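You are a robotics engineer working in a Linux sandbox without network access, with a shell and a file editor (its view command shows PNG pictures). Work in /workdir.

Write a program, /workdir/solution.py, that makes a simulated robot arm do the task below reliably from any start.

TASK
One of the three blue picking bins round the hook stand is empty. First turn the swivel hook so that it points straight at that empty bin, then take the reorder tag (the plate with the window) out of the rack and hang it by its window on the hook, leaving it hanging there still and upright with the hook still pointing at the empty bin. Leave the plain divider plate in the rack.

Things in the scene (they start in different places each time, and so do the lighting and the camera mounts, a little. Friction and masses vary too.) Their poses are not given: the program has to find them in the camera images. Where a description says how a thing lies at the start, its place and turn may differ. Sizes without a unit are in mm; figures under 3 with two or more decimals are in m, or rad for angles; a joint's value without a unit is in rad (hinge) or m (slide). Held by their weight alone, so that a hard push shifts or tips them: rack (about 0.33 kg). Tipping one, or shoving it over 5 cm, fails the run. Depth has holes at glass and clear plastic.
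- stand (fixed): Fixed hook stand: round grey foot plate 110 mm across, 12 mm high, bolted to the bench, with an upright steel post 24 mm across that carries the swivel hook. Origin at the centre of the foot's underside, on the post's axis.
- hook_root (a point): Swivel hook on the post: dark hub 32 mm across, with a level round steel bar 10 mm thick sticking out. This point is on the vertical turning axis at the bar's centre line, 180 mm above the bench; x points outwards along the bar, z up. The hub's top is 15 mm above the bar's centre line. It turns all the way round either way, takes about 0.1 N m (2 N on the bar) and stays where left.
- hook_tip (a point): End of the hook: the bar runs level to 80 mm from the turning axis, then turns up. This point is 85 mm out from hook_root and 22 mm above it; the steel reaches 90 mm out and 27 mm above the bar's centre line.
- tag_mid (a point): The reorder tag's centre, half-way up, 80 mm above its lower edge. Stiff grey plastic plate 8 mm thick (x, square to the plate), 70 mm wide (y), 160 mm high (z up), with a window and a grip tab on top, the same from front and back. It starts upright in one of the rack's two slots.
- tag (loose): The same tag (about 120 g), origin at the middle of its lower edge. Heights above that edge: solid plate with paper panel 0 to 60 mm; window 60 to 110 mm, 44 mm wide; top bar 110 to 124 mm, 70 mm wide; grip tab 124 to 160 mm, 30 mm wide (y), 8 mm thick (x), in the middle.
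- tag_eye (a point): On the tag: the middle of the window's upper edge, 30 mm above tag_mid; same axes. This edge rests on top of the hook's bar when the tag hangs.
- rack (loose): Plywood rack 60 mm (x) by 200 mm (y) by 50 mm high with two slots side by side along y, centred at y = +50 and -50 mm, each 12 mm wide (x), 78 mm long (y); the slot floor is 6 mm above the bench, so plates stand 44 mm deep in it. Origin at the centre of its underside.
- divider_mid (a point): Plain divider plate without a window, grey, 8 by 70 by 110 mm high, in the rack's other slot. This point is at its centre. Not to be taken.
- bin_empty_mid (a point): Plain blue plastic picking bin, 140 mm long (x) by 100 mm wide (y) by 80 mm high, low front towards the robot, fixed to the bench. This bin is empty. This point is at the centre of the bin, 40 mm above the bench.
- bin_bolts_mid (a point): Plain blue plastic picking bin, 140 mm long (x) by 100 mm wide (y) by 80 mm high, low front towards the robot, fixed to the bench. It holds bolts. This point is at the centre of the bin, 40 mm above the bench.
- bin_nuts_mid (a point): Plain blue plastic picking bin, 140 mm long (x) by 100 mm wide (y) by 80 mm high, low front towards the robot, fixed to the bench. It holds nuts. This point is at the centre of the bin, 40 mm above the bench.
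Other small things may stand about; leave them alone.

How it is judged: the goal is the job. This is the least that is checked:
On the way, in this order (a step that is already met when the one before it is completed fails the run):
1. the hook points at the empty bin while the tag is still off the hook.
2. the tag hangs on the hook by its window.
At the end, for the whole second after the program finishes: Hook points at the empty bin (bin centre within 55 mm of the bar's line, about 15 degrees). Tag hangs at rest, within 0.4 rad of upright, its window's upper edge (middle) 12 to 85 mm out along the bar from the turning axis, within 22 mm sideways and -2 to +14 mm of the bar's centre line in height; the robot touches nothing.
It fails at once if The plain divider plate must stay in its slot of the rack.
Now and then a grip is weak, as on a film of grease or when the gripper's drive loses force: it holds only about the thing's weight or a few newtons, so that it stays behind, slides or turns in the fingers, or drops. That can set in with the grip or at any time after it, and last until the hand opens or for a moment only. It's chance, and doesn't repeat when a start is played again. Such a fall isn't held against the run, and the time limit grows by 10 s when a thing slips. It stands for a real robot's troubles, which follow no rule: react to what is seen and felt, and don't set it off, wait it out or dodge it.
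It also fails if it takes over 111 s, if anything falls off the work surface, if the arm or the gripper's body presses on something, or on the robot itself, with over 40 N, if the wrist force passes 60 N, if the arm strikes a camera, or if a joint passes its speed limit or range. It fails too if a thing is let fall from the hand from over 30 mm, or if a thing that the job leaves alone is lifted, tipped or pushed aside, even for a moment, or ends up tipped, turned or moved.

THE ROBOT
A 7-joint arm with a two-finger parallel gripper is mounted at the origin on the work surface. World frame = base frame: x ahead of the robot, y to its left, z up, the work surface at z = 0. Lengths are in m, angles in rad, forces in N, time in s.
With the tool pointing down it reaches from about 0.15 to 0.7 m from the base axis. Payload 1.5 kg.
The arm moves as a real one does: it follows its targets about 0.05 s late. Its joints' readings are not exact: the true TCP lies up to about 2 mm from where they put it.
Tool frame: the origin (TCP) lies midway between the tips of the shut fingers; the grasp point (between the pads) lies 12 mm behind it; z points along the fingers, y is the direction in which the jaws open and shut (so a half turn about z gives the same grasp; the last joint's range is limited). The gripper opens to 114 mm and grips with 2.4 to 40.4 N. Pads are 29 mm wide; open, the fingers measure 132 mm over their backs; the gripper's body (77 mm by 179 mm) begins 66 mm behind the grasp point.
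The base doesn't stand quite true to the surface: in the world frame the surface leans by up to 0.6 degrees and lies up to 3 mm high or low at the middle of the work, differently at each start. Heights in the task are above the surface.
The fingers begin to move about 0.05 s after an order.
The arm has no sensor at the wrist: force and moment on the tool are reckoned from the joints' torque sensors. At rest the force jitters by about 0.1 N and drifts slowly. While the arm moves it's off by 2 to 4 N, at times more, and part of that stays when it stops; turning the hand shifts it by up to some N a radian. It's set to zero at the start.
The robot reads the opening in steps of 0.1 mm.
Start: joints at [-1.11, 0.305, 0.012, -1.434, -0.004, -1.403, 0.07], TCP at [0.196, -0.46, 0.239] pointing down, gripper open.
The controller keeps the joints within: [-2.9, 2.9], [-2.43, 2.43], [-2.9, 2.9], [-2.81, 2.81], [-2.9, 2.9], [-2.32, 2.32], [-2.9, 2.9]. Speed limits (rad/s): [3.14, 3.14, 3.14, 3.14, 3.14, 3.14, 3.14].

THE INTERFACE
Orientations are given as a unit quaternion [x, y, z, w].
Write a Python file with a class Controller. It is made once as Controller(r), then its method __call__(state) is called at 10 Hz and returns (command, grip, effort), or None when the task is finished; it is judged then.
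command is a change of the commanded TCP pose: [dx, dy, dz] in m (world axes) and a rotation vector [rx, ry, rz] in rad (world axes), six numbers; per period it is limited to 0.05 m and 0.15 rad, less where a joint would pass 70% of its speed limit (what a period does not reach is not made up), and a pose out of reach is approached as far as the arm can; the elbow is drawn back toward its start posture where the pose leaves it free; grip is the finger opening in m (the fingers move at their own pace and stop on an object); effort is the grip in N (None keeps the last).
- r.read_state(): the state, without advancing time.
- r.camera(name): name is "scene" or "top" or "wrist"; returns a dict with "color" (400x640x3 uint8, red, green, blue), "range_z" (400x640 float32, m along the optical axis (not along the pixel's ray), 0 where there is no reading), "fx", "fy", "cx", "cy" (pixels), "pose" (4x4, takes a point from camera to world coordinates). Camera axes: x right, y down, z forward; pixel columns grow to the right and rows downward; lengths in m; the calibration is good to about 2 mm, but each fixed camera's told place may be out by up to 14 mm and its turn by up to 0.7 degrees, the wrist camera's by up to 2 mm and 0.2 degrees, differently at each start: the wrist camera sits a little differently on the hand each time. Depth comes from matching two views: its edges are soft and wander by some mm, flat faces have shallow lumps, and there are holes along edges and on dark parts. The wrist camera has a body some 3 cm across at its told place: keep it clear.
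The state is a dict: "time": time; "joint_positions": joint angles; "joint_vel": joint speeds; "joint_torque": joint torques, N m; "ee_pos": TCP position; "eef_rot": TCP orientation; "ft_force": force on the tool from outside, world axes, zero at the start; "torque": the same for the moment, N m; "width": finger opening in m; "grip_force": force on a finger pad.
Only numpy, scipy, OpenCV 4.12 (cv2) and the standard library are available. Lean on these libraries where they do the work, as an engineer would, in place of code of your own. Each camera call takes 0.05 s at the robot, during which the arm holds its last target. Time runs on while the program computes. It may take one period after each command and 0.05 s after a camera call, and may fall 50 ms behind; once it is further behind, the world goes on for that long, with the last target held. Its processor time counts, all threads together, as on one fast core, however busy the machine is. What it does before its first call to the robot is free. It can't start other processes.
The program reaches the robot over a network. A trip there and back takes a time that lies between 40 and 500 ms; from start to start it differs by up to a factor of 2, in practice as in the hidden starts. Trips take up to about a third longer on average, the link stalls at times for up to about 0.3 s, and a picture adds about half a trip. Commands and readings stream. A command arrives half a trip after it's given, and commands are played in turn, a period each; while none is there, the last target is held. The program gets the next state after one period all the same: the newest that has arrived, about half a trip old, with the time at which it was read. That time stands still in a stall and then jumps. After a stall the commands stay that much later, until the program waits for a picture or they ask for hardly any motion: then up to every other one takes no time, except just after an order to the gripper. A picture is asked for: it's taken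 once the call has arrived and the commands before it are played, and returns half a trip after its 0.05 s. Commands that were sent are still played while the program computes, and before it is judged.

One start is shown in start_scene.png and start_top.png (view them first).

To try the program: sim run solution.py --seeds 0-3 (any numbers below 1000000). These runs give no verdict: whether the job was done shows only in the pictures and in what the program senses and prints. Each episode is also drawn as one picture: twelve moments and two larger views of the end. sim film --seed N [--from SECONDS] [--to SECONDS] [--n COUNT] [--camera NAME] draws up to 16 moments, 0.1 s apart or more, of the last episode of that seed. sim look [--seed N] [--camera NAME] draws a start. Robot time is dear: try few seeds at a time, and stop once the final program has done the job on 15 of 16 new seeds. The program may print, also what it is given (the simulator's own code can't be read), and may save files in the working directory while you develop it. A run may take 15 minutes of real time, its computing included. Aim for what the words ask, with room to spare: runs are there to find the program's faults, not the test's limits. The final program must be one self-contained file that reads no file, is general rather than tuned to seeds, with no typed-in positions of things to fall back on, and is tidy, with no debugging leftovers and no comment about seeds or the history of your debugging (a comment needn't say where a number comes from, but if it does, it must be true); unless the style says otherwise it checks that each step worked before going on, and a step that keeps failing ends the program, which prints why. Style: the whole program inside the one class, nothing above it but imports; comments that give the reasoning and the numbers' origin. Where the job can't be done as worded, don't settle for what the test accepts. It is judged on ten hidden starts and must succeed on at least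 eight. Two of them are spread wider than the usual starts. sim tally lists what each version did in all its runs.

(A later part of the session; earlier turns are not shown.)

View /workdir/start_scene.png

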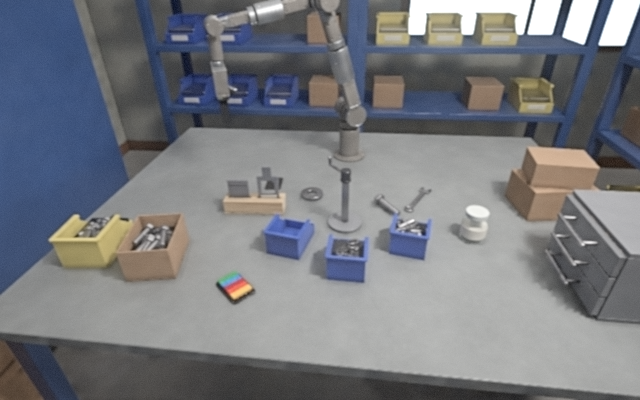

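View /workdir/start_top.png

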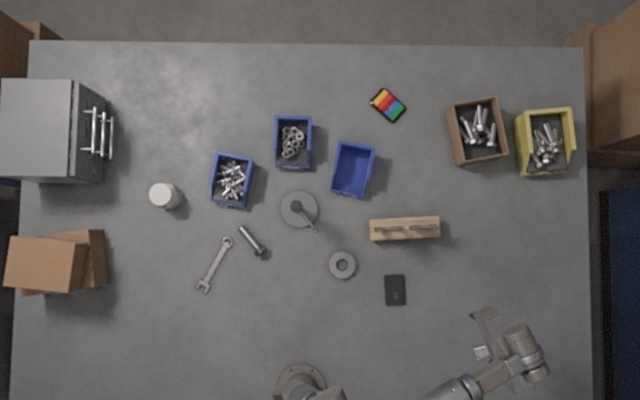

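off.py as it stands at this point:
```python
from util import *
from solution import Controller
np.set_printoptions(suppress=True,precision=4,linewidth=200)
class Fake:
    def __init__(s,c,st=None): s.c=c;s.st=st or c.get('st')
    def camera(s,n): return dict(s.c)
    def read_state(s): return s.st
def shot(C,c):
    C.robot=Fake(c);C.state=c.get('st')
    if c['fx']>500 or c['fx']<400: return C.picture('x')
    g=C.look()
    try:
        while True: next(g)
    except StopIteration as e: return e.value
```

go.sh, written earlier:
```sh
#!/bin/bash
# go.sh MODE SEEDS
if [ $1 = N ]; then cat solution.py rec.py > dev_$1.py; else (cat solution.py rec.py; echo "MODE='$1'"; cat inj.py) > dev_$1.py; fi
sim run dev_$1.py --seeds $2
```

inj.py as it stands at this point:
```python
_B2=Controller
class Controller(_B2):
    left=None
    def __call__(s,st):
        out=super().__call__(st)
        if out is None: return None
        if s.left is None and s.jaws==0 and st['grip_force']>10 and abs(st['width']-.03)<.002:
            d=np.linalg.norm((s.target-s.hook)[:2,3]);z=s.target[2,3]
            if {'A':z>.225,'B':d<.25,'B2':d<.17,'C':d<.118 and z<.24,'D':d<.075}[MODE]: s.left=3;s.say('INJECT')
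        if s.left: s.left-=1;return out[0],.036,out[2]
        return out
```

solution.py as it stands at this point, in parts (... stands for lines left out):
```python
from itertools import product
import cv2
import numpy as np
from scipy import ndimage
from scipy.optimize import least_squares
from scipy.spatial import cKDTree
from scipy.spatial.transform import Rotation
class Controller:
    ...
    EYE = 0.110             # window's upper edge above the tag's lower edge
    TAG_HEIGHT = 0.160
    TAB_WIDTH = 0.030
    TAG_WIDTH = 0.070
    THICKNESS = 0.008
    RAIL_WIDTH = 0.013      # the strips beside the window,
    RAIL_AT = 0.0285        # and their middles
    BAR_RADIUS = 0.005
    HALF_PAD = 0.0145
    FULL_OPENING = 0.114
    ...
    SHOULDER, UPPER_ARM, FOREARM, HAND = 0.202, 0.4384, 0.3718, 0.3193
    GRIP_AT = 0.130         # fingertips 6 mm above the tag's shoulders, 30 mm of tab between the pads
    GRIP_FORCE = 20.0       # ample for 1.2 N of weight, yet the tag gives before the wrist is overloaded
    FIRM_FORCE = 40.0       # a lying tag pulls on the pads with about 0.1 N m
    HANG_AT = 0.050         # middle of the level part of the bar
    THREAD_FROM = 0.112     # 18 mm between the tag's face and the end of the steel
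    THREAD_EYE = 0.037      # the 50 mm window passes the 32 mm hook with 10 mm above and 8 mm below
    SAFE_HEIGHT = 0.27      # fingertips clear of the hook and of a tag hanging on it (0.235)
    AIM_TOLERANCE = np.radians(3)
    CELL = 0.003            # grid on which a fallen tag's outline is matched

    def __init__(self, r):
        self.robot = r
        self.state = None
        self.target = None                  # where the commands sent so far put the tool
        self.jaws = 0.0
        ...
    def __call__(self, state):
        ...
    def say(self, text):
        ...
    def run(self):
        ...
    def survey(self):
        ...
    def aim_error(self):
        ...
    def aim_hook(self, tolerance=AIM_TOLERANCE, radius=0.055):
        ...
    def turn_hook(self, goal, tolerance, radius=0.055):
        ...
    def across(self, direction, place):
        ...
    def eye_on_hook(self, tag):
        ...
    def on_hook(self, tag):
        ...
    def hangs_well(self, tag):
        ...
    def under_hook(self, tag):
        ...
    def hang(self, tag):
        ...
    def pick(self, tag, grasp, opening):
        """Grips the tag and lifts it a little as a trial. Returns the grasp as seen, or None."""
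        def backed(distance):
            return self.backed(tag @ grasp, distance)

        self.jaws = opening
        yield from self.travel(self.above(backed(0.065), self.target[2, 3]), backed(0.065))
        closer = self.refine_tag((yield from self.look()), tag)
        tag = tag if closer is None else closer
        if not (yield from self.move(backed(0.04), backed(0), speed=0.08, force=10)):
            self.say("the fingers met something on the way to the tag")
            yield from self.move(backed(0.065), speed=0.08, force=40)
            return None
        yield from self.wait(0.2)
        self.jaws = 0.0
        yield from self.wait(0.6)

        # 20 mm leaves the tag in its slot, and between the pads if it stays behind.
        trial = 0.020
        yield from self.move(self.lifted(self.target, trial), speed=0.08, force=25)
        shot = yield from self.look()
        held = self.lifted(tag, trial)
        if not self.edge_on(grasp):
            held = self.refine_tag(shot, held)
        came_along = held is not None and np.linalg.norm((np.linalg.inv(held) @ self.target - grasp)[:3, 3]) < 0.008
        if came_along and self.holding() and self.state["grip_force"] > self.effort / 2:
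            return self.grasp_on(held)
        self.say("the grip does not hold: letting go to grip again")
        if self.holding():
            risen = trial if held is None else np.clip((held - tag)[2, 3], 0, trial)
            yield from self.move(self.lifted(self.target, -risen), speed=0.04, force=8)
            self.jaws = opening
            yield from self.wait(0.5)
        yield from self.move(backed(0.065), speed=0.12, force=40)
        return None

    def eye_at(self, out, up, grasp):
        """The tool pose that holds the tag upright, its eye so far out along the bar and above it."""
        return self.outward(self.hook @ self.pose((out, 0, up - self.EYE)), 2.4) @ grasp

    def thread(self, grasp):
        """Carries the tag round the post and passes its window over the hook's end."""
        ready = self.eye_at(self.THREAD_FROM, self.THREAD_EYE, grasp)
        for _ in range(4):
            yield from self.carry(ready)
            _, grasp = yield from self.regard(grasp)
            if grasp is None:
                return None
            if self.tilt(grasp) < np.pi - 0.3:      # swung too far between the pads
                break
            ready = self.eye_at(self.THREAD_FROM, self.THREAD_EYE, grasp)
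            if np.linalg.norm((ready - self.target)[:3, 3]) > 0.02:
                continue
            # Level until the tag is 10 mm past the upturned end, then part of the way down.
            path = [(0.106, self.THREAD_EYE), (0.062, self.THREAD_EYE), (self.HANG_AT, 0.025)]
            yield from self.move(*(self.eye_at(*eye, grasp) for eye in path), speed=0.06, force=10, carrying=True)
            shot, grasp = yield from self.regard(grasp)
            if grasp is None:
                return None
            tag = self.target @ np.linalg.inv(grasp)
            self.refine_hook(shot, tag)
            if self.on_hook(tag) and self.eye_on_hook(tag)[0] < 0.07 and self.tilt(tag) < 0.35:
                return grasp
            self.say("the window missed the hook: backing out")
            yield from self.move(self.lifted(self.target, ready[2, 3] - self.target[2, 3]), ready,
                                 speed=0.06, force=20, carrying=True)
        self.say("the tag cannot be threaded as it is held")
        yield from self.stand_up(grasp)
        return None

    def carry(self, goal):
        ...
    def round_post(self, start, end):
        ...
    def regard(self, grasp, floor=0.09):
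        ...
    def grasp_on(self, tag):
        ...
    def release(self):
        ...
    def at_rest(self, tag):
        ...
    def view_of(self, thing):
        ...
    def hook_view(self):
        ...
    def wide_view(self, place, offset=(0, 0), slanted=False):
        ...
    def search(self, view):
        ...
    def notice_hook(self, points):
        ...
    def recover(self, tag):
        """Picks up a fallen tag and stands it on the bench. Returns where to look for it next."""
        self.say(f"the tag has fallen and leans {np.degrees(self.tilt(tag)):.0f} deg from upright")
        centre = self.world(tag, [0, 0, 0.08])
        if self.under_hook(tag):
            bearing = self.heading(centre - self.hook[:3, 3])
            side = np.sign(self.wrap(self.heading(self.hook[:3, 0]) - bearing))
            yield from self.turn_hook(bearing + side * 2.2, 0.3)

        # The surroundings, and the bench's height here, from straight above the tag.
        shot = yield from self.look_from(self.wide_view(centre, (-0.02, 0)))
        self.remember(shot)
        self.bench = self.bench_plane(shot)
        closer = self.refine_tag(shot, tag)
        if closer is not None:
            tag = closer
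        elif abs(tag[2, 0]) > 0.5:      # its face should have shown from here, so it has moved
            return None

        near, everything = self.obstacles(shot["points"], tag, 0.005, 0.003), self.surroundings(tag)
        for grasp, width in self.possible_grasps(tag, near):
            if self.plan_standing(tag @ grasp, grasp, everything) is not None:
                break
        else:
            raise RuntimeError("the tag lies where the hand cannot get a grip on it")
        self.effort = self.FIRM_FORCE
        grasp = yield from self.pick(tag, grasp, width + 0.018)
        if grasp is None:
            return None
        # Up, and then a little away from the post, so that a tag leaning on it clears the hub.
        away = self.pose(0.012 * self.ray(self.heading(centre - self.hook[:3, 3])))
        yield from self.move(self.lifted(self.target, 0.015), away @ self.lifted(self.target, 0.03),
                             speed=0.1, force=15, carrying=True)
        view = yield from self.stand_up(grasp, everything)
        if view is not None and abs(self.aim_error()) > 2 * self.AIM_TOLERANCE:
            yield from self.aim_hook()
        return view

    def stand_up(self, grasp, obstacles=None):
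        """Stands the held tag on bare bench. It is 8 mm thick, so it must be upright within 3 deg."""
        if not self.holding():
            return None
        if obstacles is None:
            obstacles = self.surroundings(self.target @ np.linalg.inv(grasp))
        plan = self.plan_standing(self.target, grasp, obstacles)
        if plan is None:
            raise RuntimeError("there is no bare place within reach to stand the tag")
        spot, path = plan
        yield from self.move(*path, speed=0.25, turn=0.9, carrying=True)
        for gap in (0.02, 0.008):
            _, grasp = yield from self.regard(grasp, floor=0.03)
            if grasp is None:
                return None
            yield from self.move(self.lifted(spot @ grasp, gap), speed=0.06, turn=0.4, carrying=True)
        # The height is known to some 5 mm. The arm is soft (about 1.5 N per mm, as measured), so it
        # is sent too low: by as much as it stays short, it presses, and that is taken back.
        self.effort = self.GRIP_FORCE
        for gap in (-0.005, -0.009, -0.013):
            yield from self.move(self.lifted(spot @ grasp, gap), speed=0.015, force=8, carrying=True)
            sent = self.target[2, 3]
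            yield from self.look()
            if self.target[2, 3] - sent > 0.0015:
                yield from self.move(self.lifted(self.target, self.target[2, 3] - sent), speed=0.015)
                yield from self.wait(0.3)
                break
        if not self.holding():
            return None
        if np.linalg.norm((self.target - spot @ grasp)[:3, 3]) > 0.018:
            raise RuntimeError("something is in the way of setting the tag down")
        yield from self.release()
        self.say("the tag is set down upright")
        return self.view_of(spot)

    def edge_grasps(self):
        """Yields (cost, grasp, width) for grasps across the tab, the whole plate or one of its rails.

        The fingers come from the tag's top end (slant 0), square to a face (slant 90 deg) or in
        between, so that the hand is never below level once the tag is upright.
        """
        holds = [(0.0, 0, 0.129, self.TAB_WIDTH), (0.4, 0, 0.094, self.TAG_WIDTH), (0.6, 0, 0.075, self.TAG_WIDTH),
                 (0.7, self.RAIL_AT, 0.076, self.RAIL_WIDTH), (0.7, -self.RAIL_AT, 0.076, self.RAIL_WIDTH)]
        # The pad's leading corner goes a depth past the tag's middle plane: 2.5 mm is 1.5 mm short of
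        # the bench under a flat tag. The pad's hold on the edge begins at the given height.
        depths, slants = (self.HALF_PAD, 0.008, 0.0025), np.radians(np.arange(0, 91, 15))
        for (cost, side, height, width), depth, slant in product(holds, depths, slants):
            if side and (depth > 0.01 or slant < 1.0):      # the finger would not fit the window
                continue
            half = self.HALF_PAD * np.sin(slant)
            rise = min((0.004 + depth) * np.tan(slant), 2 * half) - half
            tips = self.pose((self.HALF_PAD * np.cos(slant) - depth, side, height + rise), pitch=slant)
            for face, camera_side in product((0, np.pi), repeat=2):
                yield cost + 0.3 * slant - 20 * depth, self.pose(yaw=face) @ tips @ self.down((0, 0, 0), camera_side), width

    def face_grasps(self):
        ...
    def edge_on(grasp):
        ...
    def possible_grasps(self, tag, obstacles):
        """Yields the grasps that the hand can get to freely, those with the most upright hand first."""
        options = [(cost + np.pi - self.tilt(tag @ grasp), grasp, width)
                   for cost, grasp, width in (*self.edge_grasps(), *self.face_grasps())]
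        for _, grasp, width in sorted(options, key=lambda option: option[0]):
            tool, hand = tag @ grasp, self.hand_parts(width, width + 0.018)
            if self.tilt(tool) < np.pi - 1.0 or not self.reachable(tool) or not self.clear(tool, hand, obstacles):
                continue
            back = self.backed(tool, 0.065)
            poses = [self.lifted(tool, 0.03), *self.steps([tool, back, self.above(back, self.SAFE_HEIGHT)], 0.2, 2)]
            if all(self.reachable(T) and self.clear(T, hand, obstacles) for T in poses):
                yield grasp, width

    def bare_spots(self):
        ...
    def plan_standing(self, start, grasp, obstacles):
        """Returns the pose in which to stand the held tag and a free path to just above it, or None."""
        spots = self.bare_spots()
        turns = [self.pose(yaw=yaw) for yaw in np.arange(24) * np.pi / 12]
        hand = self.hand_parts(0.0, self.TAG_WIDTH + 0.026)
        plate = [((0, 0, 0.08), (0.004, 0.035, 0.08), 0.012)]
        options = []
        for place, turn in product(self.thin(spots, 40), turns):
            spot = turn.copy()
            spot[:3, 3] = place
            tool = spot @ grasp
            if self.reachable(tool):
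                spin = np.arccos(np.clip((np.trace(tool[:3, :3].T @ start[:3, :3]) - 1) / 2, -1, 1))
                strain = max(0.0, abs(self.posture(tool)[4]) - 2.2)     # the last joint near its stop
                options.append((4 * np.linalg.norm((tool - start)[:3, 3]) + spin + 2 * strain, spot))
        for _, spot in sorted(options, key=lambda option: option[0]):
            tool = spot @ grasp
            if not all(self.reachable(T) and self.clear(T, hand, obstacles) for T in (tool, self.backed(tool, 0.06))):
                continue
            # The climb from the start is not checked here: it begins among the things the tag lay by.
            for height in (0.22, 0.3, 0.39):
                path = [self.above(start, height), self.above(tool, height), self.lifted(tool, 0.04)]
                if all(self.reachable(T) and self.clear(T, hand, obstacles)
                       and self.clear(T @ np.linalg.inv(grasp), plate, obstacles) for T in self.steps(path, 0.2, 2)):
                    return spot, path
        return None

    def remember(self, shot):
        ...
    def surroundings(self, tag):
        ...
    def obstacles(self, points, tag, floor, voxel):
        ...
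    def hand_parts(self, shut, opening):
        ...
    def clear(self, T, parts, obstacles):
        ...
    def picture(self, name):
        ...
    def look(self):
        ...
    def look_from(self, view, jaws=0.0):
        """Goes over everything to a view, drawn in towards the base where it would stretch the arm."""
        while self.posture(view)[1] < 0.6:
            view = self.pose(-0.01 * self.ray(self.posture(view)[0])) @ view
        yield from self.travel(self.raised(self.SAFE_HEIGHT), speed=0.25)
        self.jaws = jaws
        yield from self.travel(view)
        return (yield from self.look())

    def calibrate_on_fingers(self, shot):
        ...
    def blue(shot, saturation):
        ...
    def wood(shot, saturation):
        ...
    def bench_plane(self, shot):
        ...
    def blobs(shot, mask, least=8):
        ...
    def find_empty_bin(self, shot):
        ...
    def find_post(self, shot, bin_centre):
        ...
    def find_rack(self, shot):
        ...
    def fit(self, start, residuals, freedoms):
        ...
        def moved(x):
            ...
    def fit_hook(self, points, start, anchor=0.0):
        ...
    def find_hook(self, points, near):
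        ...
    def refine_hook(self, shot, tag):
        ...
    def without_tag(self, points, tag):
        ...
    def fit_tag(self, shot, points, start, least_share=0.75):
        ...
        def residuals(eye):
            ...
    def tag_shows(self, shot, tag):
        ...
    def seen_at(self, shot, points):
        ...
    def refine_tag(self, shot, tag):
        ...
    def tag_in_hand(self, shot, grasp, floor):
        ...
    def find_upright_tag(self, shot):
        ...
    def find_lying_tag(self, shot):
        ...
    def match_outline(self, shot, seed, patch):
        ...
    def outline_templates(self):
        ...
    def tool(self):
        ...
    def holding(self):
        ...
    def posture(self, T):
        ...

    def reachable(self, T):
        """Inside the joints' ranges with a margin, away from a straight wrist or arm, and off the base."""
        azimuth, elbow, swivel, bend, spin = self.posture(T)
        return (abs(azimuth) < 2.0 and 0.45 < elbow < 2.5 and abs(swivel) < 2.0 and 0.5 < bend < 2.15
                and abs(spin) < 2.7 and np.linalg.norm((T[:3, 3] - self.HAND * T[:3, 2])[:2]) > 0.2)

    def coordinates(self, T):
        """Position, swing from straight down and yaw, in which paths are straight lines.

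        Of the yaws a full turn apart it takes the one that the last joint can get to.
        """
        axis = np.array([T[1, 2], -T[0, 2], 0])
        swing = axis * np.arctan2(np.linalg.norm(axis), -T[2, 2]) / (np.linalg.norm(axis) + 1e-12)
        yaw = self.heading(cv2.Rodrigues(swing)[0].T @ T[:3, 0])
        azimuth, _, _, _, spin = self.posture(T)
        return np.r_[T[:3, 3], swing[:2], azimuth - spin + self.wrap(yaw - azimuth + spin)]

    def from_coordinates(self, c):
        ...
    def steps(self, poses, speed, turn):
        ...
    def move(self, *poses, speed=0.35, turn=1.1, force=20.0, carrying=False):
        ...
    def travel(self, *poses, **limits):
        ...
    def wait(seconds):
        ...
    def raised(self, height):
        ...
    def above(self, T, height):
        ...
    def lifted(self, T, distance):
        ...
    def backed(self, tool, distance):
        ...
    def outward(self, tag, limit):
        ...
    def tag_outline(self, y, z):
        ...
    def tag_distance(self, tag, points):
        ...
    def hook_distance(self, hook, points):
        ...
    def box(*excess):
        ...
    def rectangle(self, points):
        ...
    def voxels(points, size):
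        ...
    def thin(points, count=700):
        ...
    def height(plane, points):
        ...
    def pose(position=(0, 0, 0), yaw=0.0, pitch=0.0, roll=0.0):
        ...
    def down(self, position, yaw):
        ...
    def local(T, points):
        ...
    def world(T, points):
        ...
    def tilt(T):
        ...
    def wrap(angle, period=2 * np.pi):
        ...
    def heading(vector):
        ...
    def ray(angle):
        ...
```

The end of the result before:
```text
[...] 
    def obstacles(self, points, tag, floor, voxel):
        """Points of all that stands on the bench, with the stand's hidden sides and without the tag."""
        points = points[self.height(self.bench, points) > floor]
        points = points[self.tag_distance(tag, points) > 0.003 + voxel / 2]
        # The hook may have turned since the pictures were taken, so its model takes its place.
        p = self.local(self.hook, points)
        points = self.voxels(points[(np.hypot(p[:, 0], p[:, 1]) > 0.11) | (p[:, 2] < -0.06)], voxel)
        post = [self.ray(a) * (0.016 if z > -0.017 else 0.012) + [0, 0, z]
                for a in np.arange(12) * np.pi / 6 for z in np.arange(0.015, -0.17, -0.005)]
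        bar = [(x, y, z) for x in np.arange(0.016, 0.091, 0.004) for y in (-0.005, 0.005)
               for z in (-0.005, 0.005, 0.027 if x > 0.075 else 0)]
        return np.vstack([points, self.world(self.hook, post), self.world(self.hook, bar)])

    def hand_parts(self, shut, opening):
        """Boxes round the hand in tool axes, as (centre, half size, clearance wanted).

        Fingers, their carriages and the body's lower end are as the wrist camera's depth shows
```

```bash
cd /workdir; python3 - <<'E'
exec(open('ed.py').read())
rep('''                yield cost + 0.3 * slant - 20 * depth, self.pose(yaw=face) @ tips @ self.down((0, 0, 0), camera_side), width
''','''                grasp = self.pose(yaw=face) @ tips @ self.down((0, 0, 0), camera_side)
                yield cost + 0.3 * slant - 20 * depth, grasp, width
''')
save()
E
awk 'length>120{print FNR": "$0}' solution.py
python3 - <<'E'
s=open('/workdir/inj.py').read()
s=s.replace("'D':d<.075}","'D':d<.075,'S':d<.118 and np.linalg.norm(st['ee_pos']-s.target[:3,3])<.003,'E':False}")
s+='''    staged=False
    def thread(s,grasp):
        if MODE!='E' or s.staged: return (yield from super().thread(grasp))
        s.staged=True
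        sp=s.bare_spots();p=sp[np.argmin(np.linalg.norm(sp-[.36,-.1,0],axis=1))]
        T=s.pose(p+[0,0,.003],0.)@s.pose((0,.05,0))@s.pose(roll=.75)@s.pose((0,.035,0))@grasp
        yield from s.move(s.raised(.27),s.above(T,.27),T,speed=.2)
        yield from s.release();s.say('STAGED')
        return None
'''
open('/workdir/inj.py','w').write(s)
E
./go.sh E 20; ./go.sh S 21-23
```

```text
913:                 flat = (np.abs((points - centre) @ axes[:, 0]) < 0.002) & (np.linalg.norm(points - centre, axis=1) < reach)
seed 20: ran (68.24 s, 1.63 s of it while the program computed)
  peaks (forces smoothed over 0.04 s; joint_speed as a share of its limit): {'wrist_N': 7.04, 'joint_speed': 0.48}
  printed:
     11.0 s  the hook points at the empty bin, -1.6 deg off
     18.2 s  the tag is in the hand
     22.5 s  STAGED
     27.1 s  the tag has fallen and leans 76 deg from upright
     45.9 s  the tag is set down upright
     54.2 s  the tag is in the hand
     66.8 s  done: the tag hangs still, hook -2.4 deg off the bin
    saved 26
seed 20 drawn, picture: /workdir/pics/film_30_20.png
1 run
seed 21: ran (32.97 s, 0.62 s of it while the program computed)
  peaks (forces smoothed over 0.04 s; joint_speed as a share of its limit): {'wrist_N': 4.4, 'joint_speed': 0.41}
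  printed:
     10.8 s  the hook points at the empty bin, -0.7 deg off
     17.6 s  the tag is in the hand
     20.2 s  INJECT
     21.4 s  the tag has slipped out of the hand
     22.9 s  the tag has fallen and leans 79 deg from upright
     31.5 s  giving up: there is no bare place within reach to stand the tag
    saved 28
seed 22: ran (29.75 s, 0.21 s of it while the program computed)
  peaks (forces smoothed over 0.04 s; joint_speed as a share of its limit): {'wrist_N': 6.48, 'joint_speed': 0.31}
  printed:
     10.3 s  the hook points at the empty bin, -1.7 deg off
     17.0 s  the tag is in the hand
     22.7 s  INJECT
     28.3 s  done: the tag hangs still, hook -2.3 deg off the bin
    saved 27
seed 23: ran (81.31 s, 0.98 s of it while the program computed)
  peaks (forces smoothed over 0.04 s; joint_speed as a share of its limit): {'wrist_N': 7.02, 'joint_speed': 0.47}
  printed:
     10.5 s  the hook points at the empty bin, -1.0 deg off
     17.9 s  the tag is in the hand
     22.1 s  INJECT
     23.1 s  the tag has slipped out of the hand
     24.6 s  the tag has fallen and leans 77 deg from upright
     51.9 s  the tag is set down upright
     60.9 s  the hook points at the empty bin, -2.1 deg off
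     67.5 s  the tag is in the hand
     79.8 s  done: the tag hangs still, hook -2.7 deg off the bin
    saved 29
seed 21 drawn, picture: /workdir/pics/film_33_21.png
seed 22 drawn, picture: /workdir/pics/film_33_22.png
seed 23 drawn, picture: /workdir/pics/film_33_23.png
3 run
```

```bash
cd /workdir; python3 - <<'E'
from off import *
ims=[]
for k,idx in ((26,(8,9,10,11,12,13)),(28,(8,9,10,11,12,12)),(29,(9,12,13,14,15,16))):
    log,p,m=pickle.load(open(f'data/r_{k}.pkl','rb'));print(k,len(p))
    a=[cv2.resize(p[min(i,len(p)-1)]['color'][...,::-1],(512,320)) for i in idx];ims+=[np.hstack(a[:3]),np.hstack(a[3:])]
cv2.imwrite('m.png',np.vstack(ims))
E
```

View /workdir/m.png

```text
26 25
28 13
29 29
```

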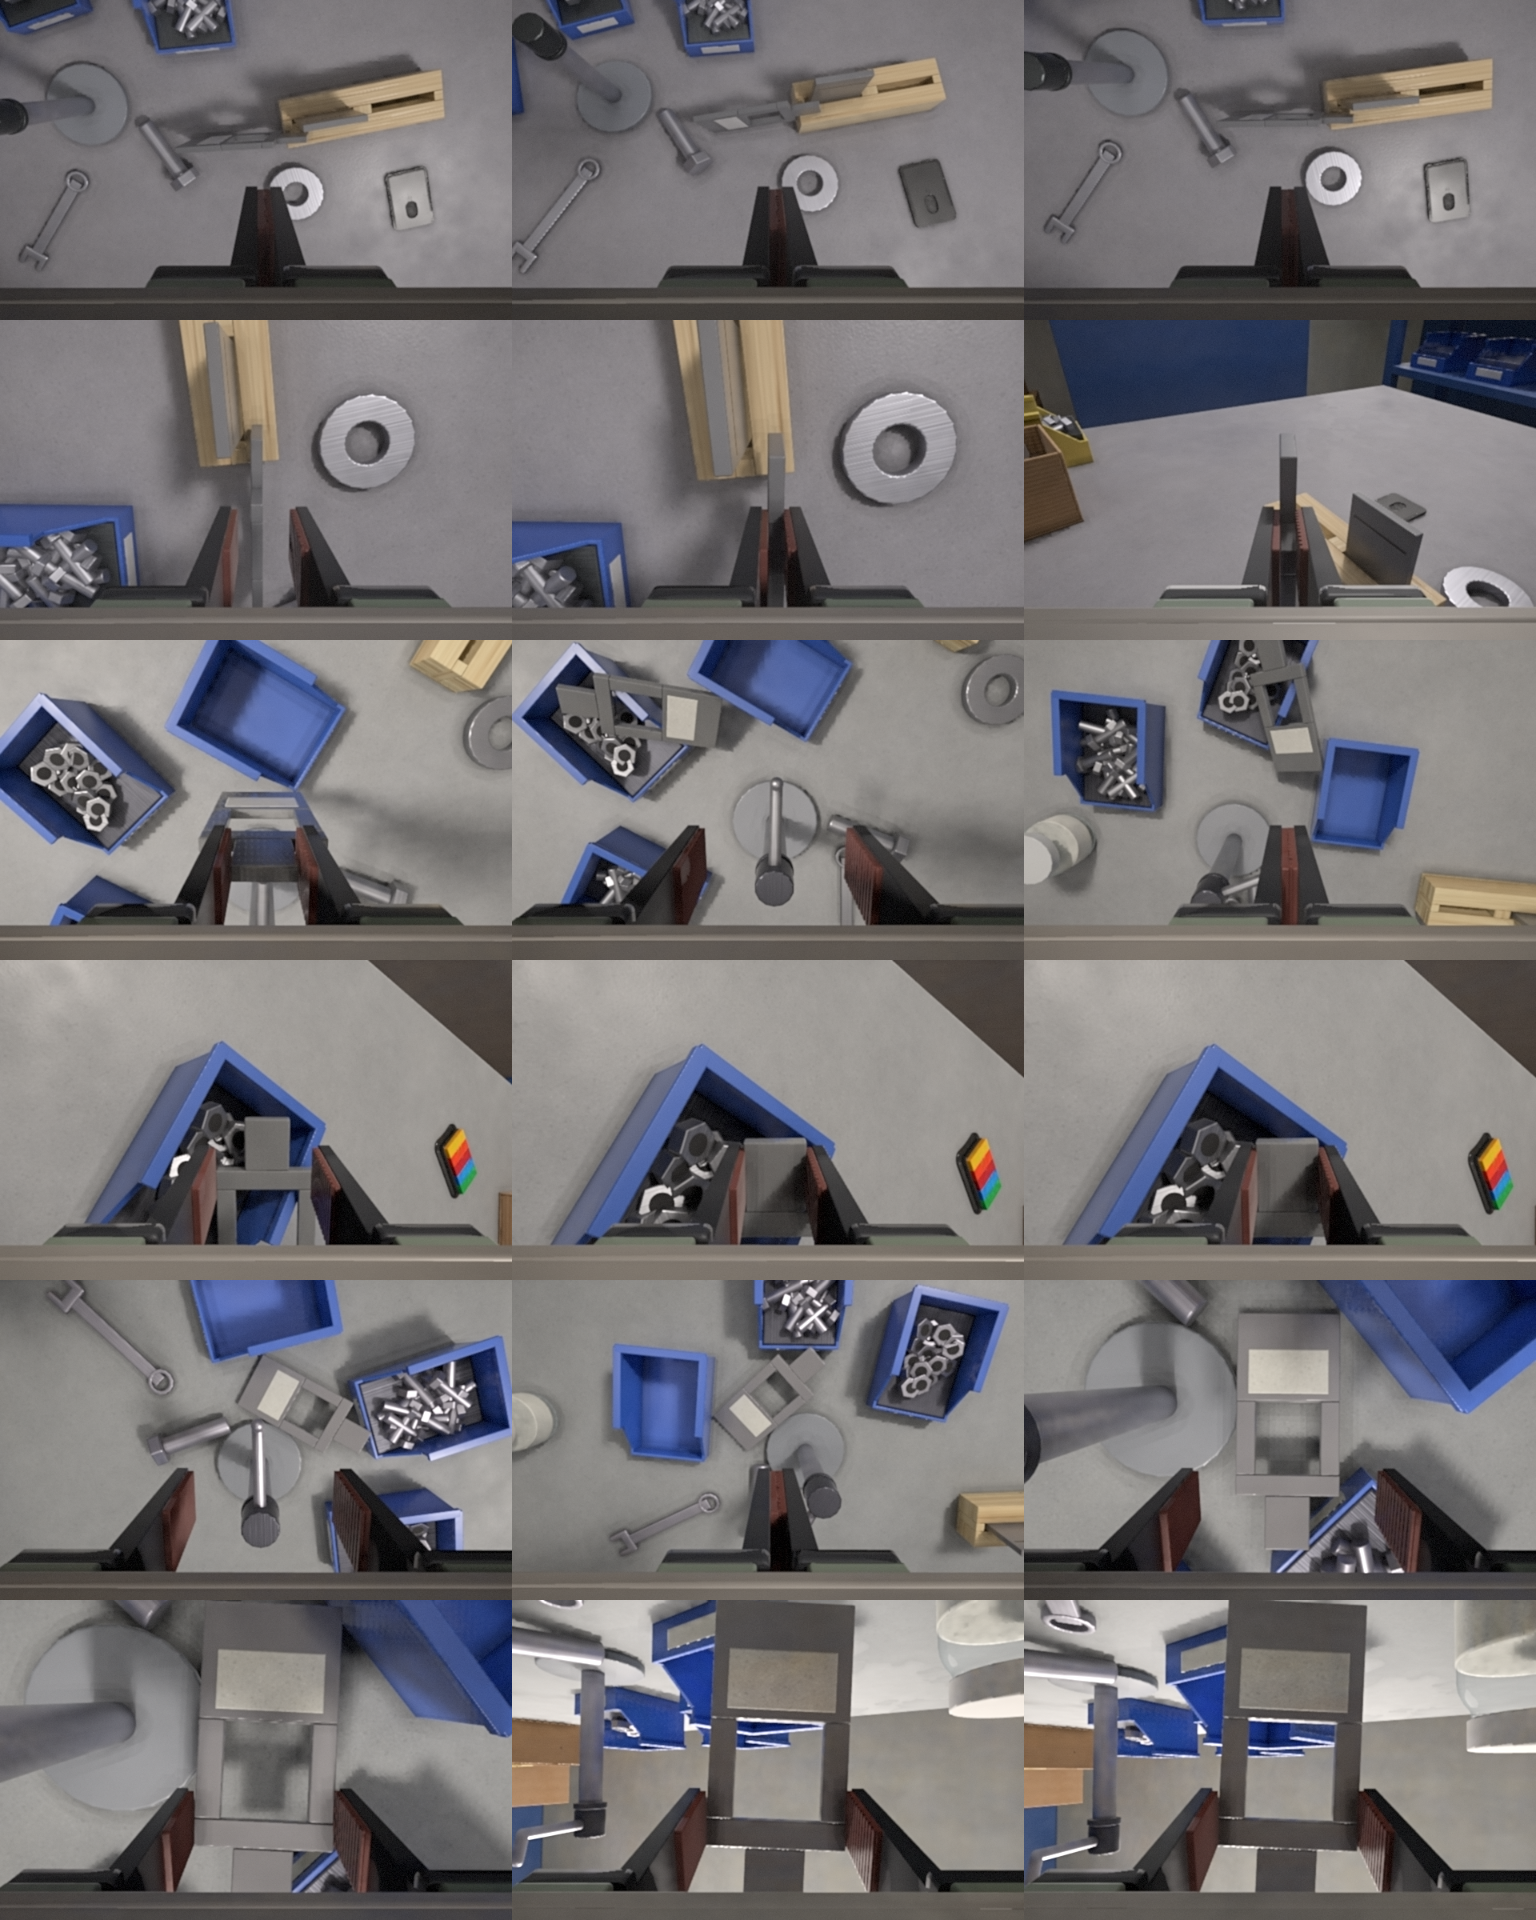

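```bash
cd /workdir; python3 - <<'E'
exec(open('ed.py').read())
between('''        near, everything = self.obstacles''','''        if view is not None and abs''','''        # The tag goes up and then a little away from the post, to clear the hub if it leans there.
        away = self.pose(0.012 * self.ray(self.heading(centre - self.hook[:3, 3])) + [0, 0, 0.05])
        surroundings = self.surroundings(tag)
        for grasp, width in self.possible_grasps(tag, self.obstacles(shot["points"], tag, 0.005, 0.003)):
            plan = self.plan_standing(away @ tag @ grasp, grasp, surroundings)
            if plan is not None:
                break
        else:
            raise RuntimeError("the tag lies where the hand cannot get a grip on it")
        self.effort = self.FIRM_FORCE
        lifted_out = away @ tag @ grasp
        grasp = yield from self.pick(tag, grasp, width + 0.018)
        if grasp is None:
            return None
        yield from self.move(self.lifted(self.target, 0.015), lifted_out, speed=0.1, force=15, carrying=True)
        view = yield from self.stand_up(grasp, *plan)
''')
between('''    def stand_up''','''        yield from self.move(*path, speed=0.25, turn=0.9''','''    def stand_up(self, grasp, spot, path):
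        """Stands the held tag on bare bench. It is 8 mm thick, so it must be upright within 3 deg."""
''')
rep('''        yield from self.stand_up(grasp)
''','''        plan = self.plan_standing(self.target, grasp, self.surroundings(self.target @ np.linalg.inv(grasp)))
        if plan is None:
            raise RuntimeError("there is no bare place within reach to stand the tag")
        yield from self.stand_up(grasp, *plan)
''')
rep('''path = [self.above(start, height), self.above(tool, height), self.lifted(tool, 0.04)]''','''path = [self.drawn_in(self.above(start, height)), self.above(tool, height), self.lifted(tool, 0.04)]''')
rep('''        """Goes over everything to a view, drawn in towards the base where it would stretch the arm."""
        while self.posture(view)[1] < 0.6:
            view = self.pose(-0.01 * self.ray(self.posture(view)[0])) @ view
''','''        """Goes over everything to a view and takes a picture there."""
''')
rep('''        yield from self.travel(view)
''','''        yield from self.travel(self.drawn_in(view))
''')
rep('''    def coordinates(self''','''    def drawn_in(self, T):
        """The pose, moved towards the base as far as it takes to keep the elbow bent."""
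        while self.posture(T)[1] < 0.55:
            T = self.pose(-0.005 * self.ray(self.posture(T)[0])) @ T
        return T

    def coordinates(self''')
rep('''self.steps([tool, back, self.above(back, self.SAFE_HEIGHT)], 0.2, 2)]''','''self.steps([tool, back, over], 0.2, 2)]''')
rep('''            back = self.backed(tool, 0.065)
''','''            back = self.backed(tool, 0.065)
            over = self.drawn_in(self.above(back, self.SAFE_HEIGHT))
''')
rep('''self.travel(self.above(backed(0.065), self.target[2, 3]), backed(0.065))''','''self.travel(self.drawn_in(self.above(backed(0.065), self.target[2, 3])), backed(0.065))''')
rep('''        yield from self.travel(self.raised(self.SAFE_HEIGHT), speed=0.25)
''','''        yield from self.travel(self.raised(0.14), self.drawn_in(self.raised(self.SAFE_HEIGHT)), speed=0.25)
''')
rep('''                flat = (np.abs((points - centre) @ axes[:, 0]) < 0.002) & (np.linalg.norm(points - centre, axis=1) < reach)
''','''                offsets = points - centre
                flat = (np.abs(offsets @ axes[:, 0]) < 0.002) & (np.linalg.norm(offsets, axis=1) < reach)
''')
save()
E
awk 'length>120{print FNR": "$0}' solution.py; grep -n "drawn_in" solution.py; sed -n 284,392p solution.py
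```

```text
242:        yield from self.travel(self.drawn_in(self.above(backed(0.065), self.target[2, 3])), backed(0.065))
543:            over = self.drawn_in(self.above(back, self.SAFE_HEIGHT))
586:                path = [self.drawn_in(self.above(start, height)), self.above(tool, height), self.lifted(tool, 0.04)]
680:        yield from self.travel(self.raised(0.14), self.drawn_in(self.raised(self.SAFE_HEIGHT)), speed=0.25)
682:        yield from self.travel(self.drawn_in(view))
974:    def drawn_in(self, T):
            if self.tilt(grasp) < np.pi - 0.3:      # swung too far between the pads
                break
            ready = self.eye_at(self.THREAD_FROM, self.THREAD_EYE, grasp)
            if np.linalg.norm((ready - self.target)[:3, 3]) > 0.02:
                continue
            # Level until the tag is 10 mm past the upturned end, then part of the way down.
            path = [(0.106, self.THREAD_EYE), (0.062, self.THREAD_EYE), (self.HANG_AT, 0.025)]
            yield from self.move(*(self.eye_at(*eye, grasp) for eye in path), speed=0.06, force=10, carrying=True)
            shot, grasp = yield from self.regard(grasp)
            if grasp is None:
                return None
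            tag = self.target @ np.linalg.inv(grasp)
            self.refine_hook(shot, tag)
            if self.on_hook(tag) and self.eye_on_hook(tag)[0] < 0.07 and self.tilt(tag) < 0.35:
                return grasp
            self.say("the window missed the hook: backing out")
            yield from self.move(self.lifted(self.target, ready[2, 3] - self.target[2, 3]), ready,
                                 speed=0.06, force=20, carrying=True)
        self.say("the tag cannot be threaded as it is held")
        plan = self.plan_standing(self.target, grasp, self.surroundings(self.target @ np.linalg.inv(grasp)))
        if plan is None:
            raise RuntimeError("there is no bare place within reach to stand the tag")
        yield from self.stand_up(grasp, *plan)
        return None

    def carry(self, goal):
        """Takes the held tag to a pose in front of the hook."""
        if np.linalg.norm((goal - self.target)[:2, 3]) < 0.04:
            yield from self.move(goal, speed=0.1, carrying=True)
            return
        # 20 mm higher, the tag's lower edge (127 mm) passes over the divider (116 mm) and the bins.
        start = self.raised(goal[2, 3] + 0.02)
        if (yield from self.move(start, speed=0.2, carrying=True)):
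            yield from self.move(*self.round_post(start, goal), goal, speed=0.25, carrying=True)

    def round_post(self, start, end):
        """The shortest reachable path, at the start's height, that keeps 15 mm outside the end's circle."""
        a, b, root = self.coordinates(start), self.coordinates(end), self.hook[:3, 3]
        radius = np.linalg.norm((b[:3] - root)[:2]) + 0.015
        first = self.heading(a[:3] - root)
        tangent = np.arccos(min(1.0, radius / np.linalg.norm((a[:3] - root)[:2])))
        short_way = self.wrap(self.heading(b[:3] - root) - first)
        paths = []
        for sweep in (short_way, short_way - np.copysign(2 * np.pi, short_way)):
            angles = first + np.sign(sweep) * np.linspace(min(tangent, abs(sweep)), abs(sweep), 12)
            places = np.array([a[:2], *(root[:2] + radius * self.ray(angle)[:2] for angle in angles)])
            way = np.cumsum(np.linalg.norm(np.diff(places, axis=0), axis=1)) + 1e-6
            paths.append([self.from_coordinates(np.r_[place, a[2], a[3:] + share * (b - a)[3:]])
                          for place, share in zip(places[1:], way / way[-1])])
        return min(paths, key=lambda path: not all(map(self.reachable, path[:-3])))

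    def regard(self, grasp, floor=0.09):
        """Measures how the tag lies in the hand now. The grasp is None if the tag is gone."""
        for _ in range(3):
            if not self.holding():
                self.say("the tag has slipped out of the hand")
                return None, None
            shot = yield from self.look()
            if self.holding() and self.edge_on(grasp):
                return shot, grasp
            if self.holding():
                tag = self.tag_in_hand(shot, grasp, floor)
                if tag is not None:
                    return shot, self.grasp_on(tag)
        raise RuntimeError("the hand holds something that does not look like the tag")

    def grasp_on(self, tag):
        """The grasp on a measured tag. The pads square and centre its edges better than the camera can tell."""
        grasp = np.linalg.inv(tag) @ self.target
        if abs(grasp[1, 1]) > np.cos(0.1):
            y, z = np.array([0, np.sign(grasp[1, 1]), 0]), grasp[:3, 2] * [1, 0, 1]
            z /= np.linalg.norm(z)
            grasp[:3, :3] = np.c_[np.cross(y, z), y, z]
            grasp[1, 3] = self.RAIL_AT * np.round(grasp[1, 3] / self.RAIL_AT)
        return grasp

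    def release(self):
        """Opens gradually, so that the tag is not jolted, and backs off along the fingers."""
        width = self.state["width"] if self.holding() else self.TAB_WIDTH
        for gap in (0.001, 0.004, 0.012, 0.026, 0.026, 0.026):
            self.jaws = width + gap
            yield np.zeros(6)
        yield from self.travel(self.backed(self.target, 0.06), speed=0.12)

    def at_rest(self, tag):
        """The hanging tag's pose once it stays the same over three more pictures, or None."""
        still = 0
        for attempt in range(15):
            yield from self.wait(0.1 * (attempt % 3))       # uneven, so as not to keep step with a swing
            shot = yield from self.look()
            before, tag = tag, self.find_upright_tag(shot)
            if tag is None or not self.on_hook(tag):
                break
            # Fits of a resting tag scatter by about 0.01 rad.
            still = still + 1 if np.linalg.norm((tag - before)[:3, 2]) < 0.025 else 0
            if still == 3:
                return tag
        return None

    # ------------------------------------------------------------ a dropped tag

    def view_of(self, thing):
        """A tool pose from which the camera sees the face of an upright tag standing at a pose."""
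        yaw = self.heading(self.outward(thing, np.pi / 2)[:3, 0])
        place = thing[:3, 3] + 0.015 * self.ray(yaw)
        place[2] = max(self.SAFE_HEIGHT, place[2] + self.TAG_HEIGHT + 0.05)
        return self.down(place, yaw)

    def hook_view(self):
```

```bash
cd /workdir; python3 - <<'E'
exec(open('ed.py').read())
between('''    def eye_at''','''    def thread''','''    def eye_at(self, out, up, grasp):
        """The tool pose that holds the tag with its eye so far out along the bar and above it.

        The tag is upright, unless that would stretch the arm: leaning its top towards the hub
        brings the wrist 16 mm nearer for every 0.05 rad.
        """
        for lean in (0, 0.05, 0.1, 0.15, 0.2):
            eye = self.outward(self.hook @ self.pose((out, 0, up), pitch=-lean), 2.4)
            tool = eye @ self.pose((0, 0, -self.EYE)) @ grasp
            if self.posture(tool)[1] > self.EASY_ELBOW:
                break
        return tool

''')
rep('''    CELL = 0.003 ''','''    EASY_ELBOW = 0.65       # a bend that leaves about 40 mm of reach in hand
    CELL = 0.003 ''')
rep('''        start = self.raised(goal[2, 3] + 0.02)
        if (yield from self.move(start, speed=0.2, carrying=True)):
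''','''        # The first 40 mm, straight up, take it out of the slot.
        start = self.drawn_in(self.raised(goal[2, 3] + 0.02))
        clear = self.raised(min(self.target[2, 3] + 0.04, start[2, 3]))
        if (yield from self.move(clear, start, speed=0.2, carrying=True)):
''')
rep('''        """Goes over everything to a view and takes a picture there."""
''','''        """Rises, straight up while among the bins, goes to a view and takes a picture there."""
''')
save()
E
for s in $(seq 224 279); do sim look --seed $s --camera top; done >> looks.txt; python3 - <<'E'
import cv2,numpy as np,pickle
T=pickle.load(open('/workdir/data/p0_0.pkl','rb'))['top']['pose']
def w(u,v,h):
    d=T[:3,:3]@[(u-325.7)/524.4,(v-192.8)/524.4,1];return (T[:3,3]+d*(h-T[2,3])/d[2])[:2]
o=[]
for s,l in enumerate(open('/workdir/looks.txt'),200):
    im=cv2.imread(l.split()[-1]);hsv=cv2.cvtColor(im,cv2.COLOR_BGR2HSV)
    n,lab,st,c=cv2.connectedComponentsWithStats(cv2.inRange(hsv[186:300,300:500],(5,35,40),(30,255,255)));i=1+st[1:,4].argmax();r=w(c[i][0]+300,c[i][1]+186,.05)
    d=cv2.distanceTransform(cv2.inRange(hsv[60:340,110:480],(100,55,15),(130,255,255)),2,5);v,u=np.unravel_index(d.argmax(),d.shape);b=w(u+110,v+60,.04)
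    o.append((s,np.linalg.norm(r).round(3),r.round(2),np.linalg.norm(b).round(3),b.round(2),int(d.max()*3)))
for x in sorted(o,key=lambda x:-x[1])[:4]+sorted(o,key=lambda x:-x[3])[:4]: print(x)
print(min(x[5] for x in o))
E
```

```text
(210, np.float64(0.653), array([ 0.52, -0.4 ]), np.float64(0.712), array([ 0.7 , -0.12]), 59)
(212, np.float64(0.642), array([ 0.49, -0.41]), np.float64(0.603), array([0.58, 0.15]), 60)
(228, np.float64(0.632), array([ 0.51, -0.37]), np.float64(0.709), array([ 0.67, -0.23]), 59)
(262, np.float64(0.628), array([ 0.48, -0.4 ]), np.float64(0.597), array([0.57, 0.17]), 60)
(271, np.float64(0.615), array([ 0.51, -0.35]), np.float64(0.787), array([0.79, 0.04]), 61)
(236, np.float64(0.536), array([ 0.48, -0.23]), np.float64(0.786), array([0.77, 0.17]), 60)
(217, np.float64(0.563), array([ 0.45, -0.34]), np.float64(0.784), array([0.77, 0.14]), 61)
(267, np.float64(0.466), array([ 0.44, -0.16]), np.float64(0.781), array([0.76, 0.19]), 58)
57
```

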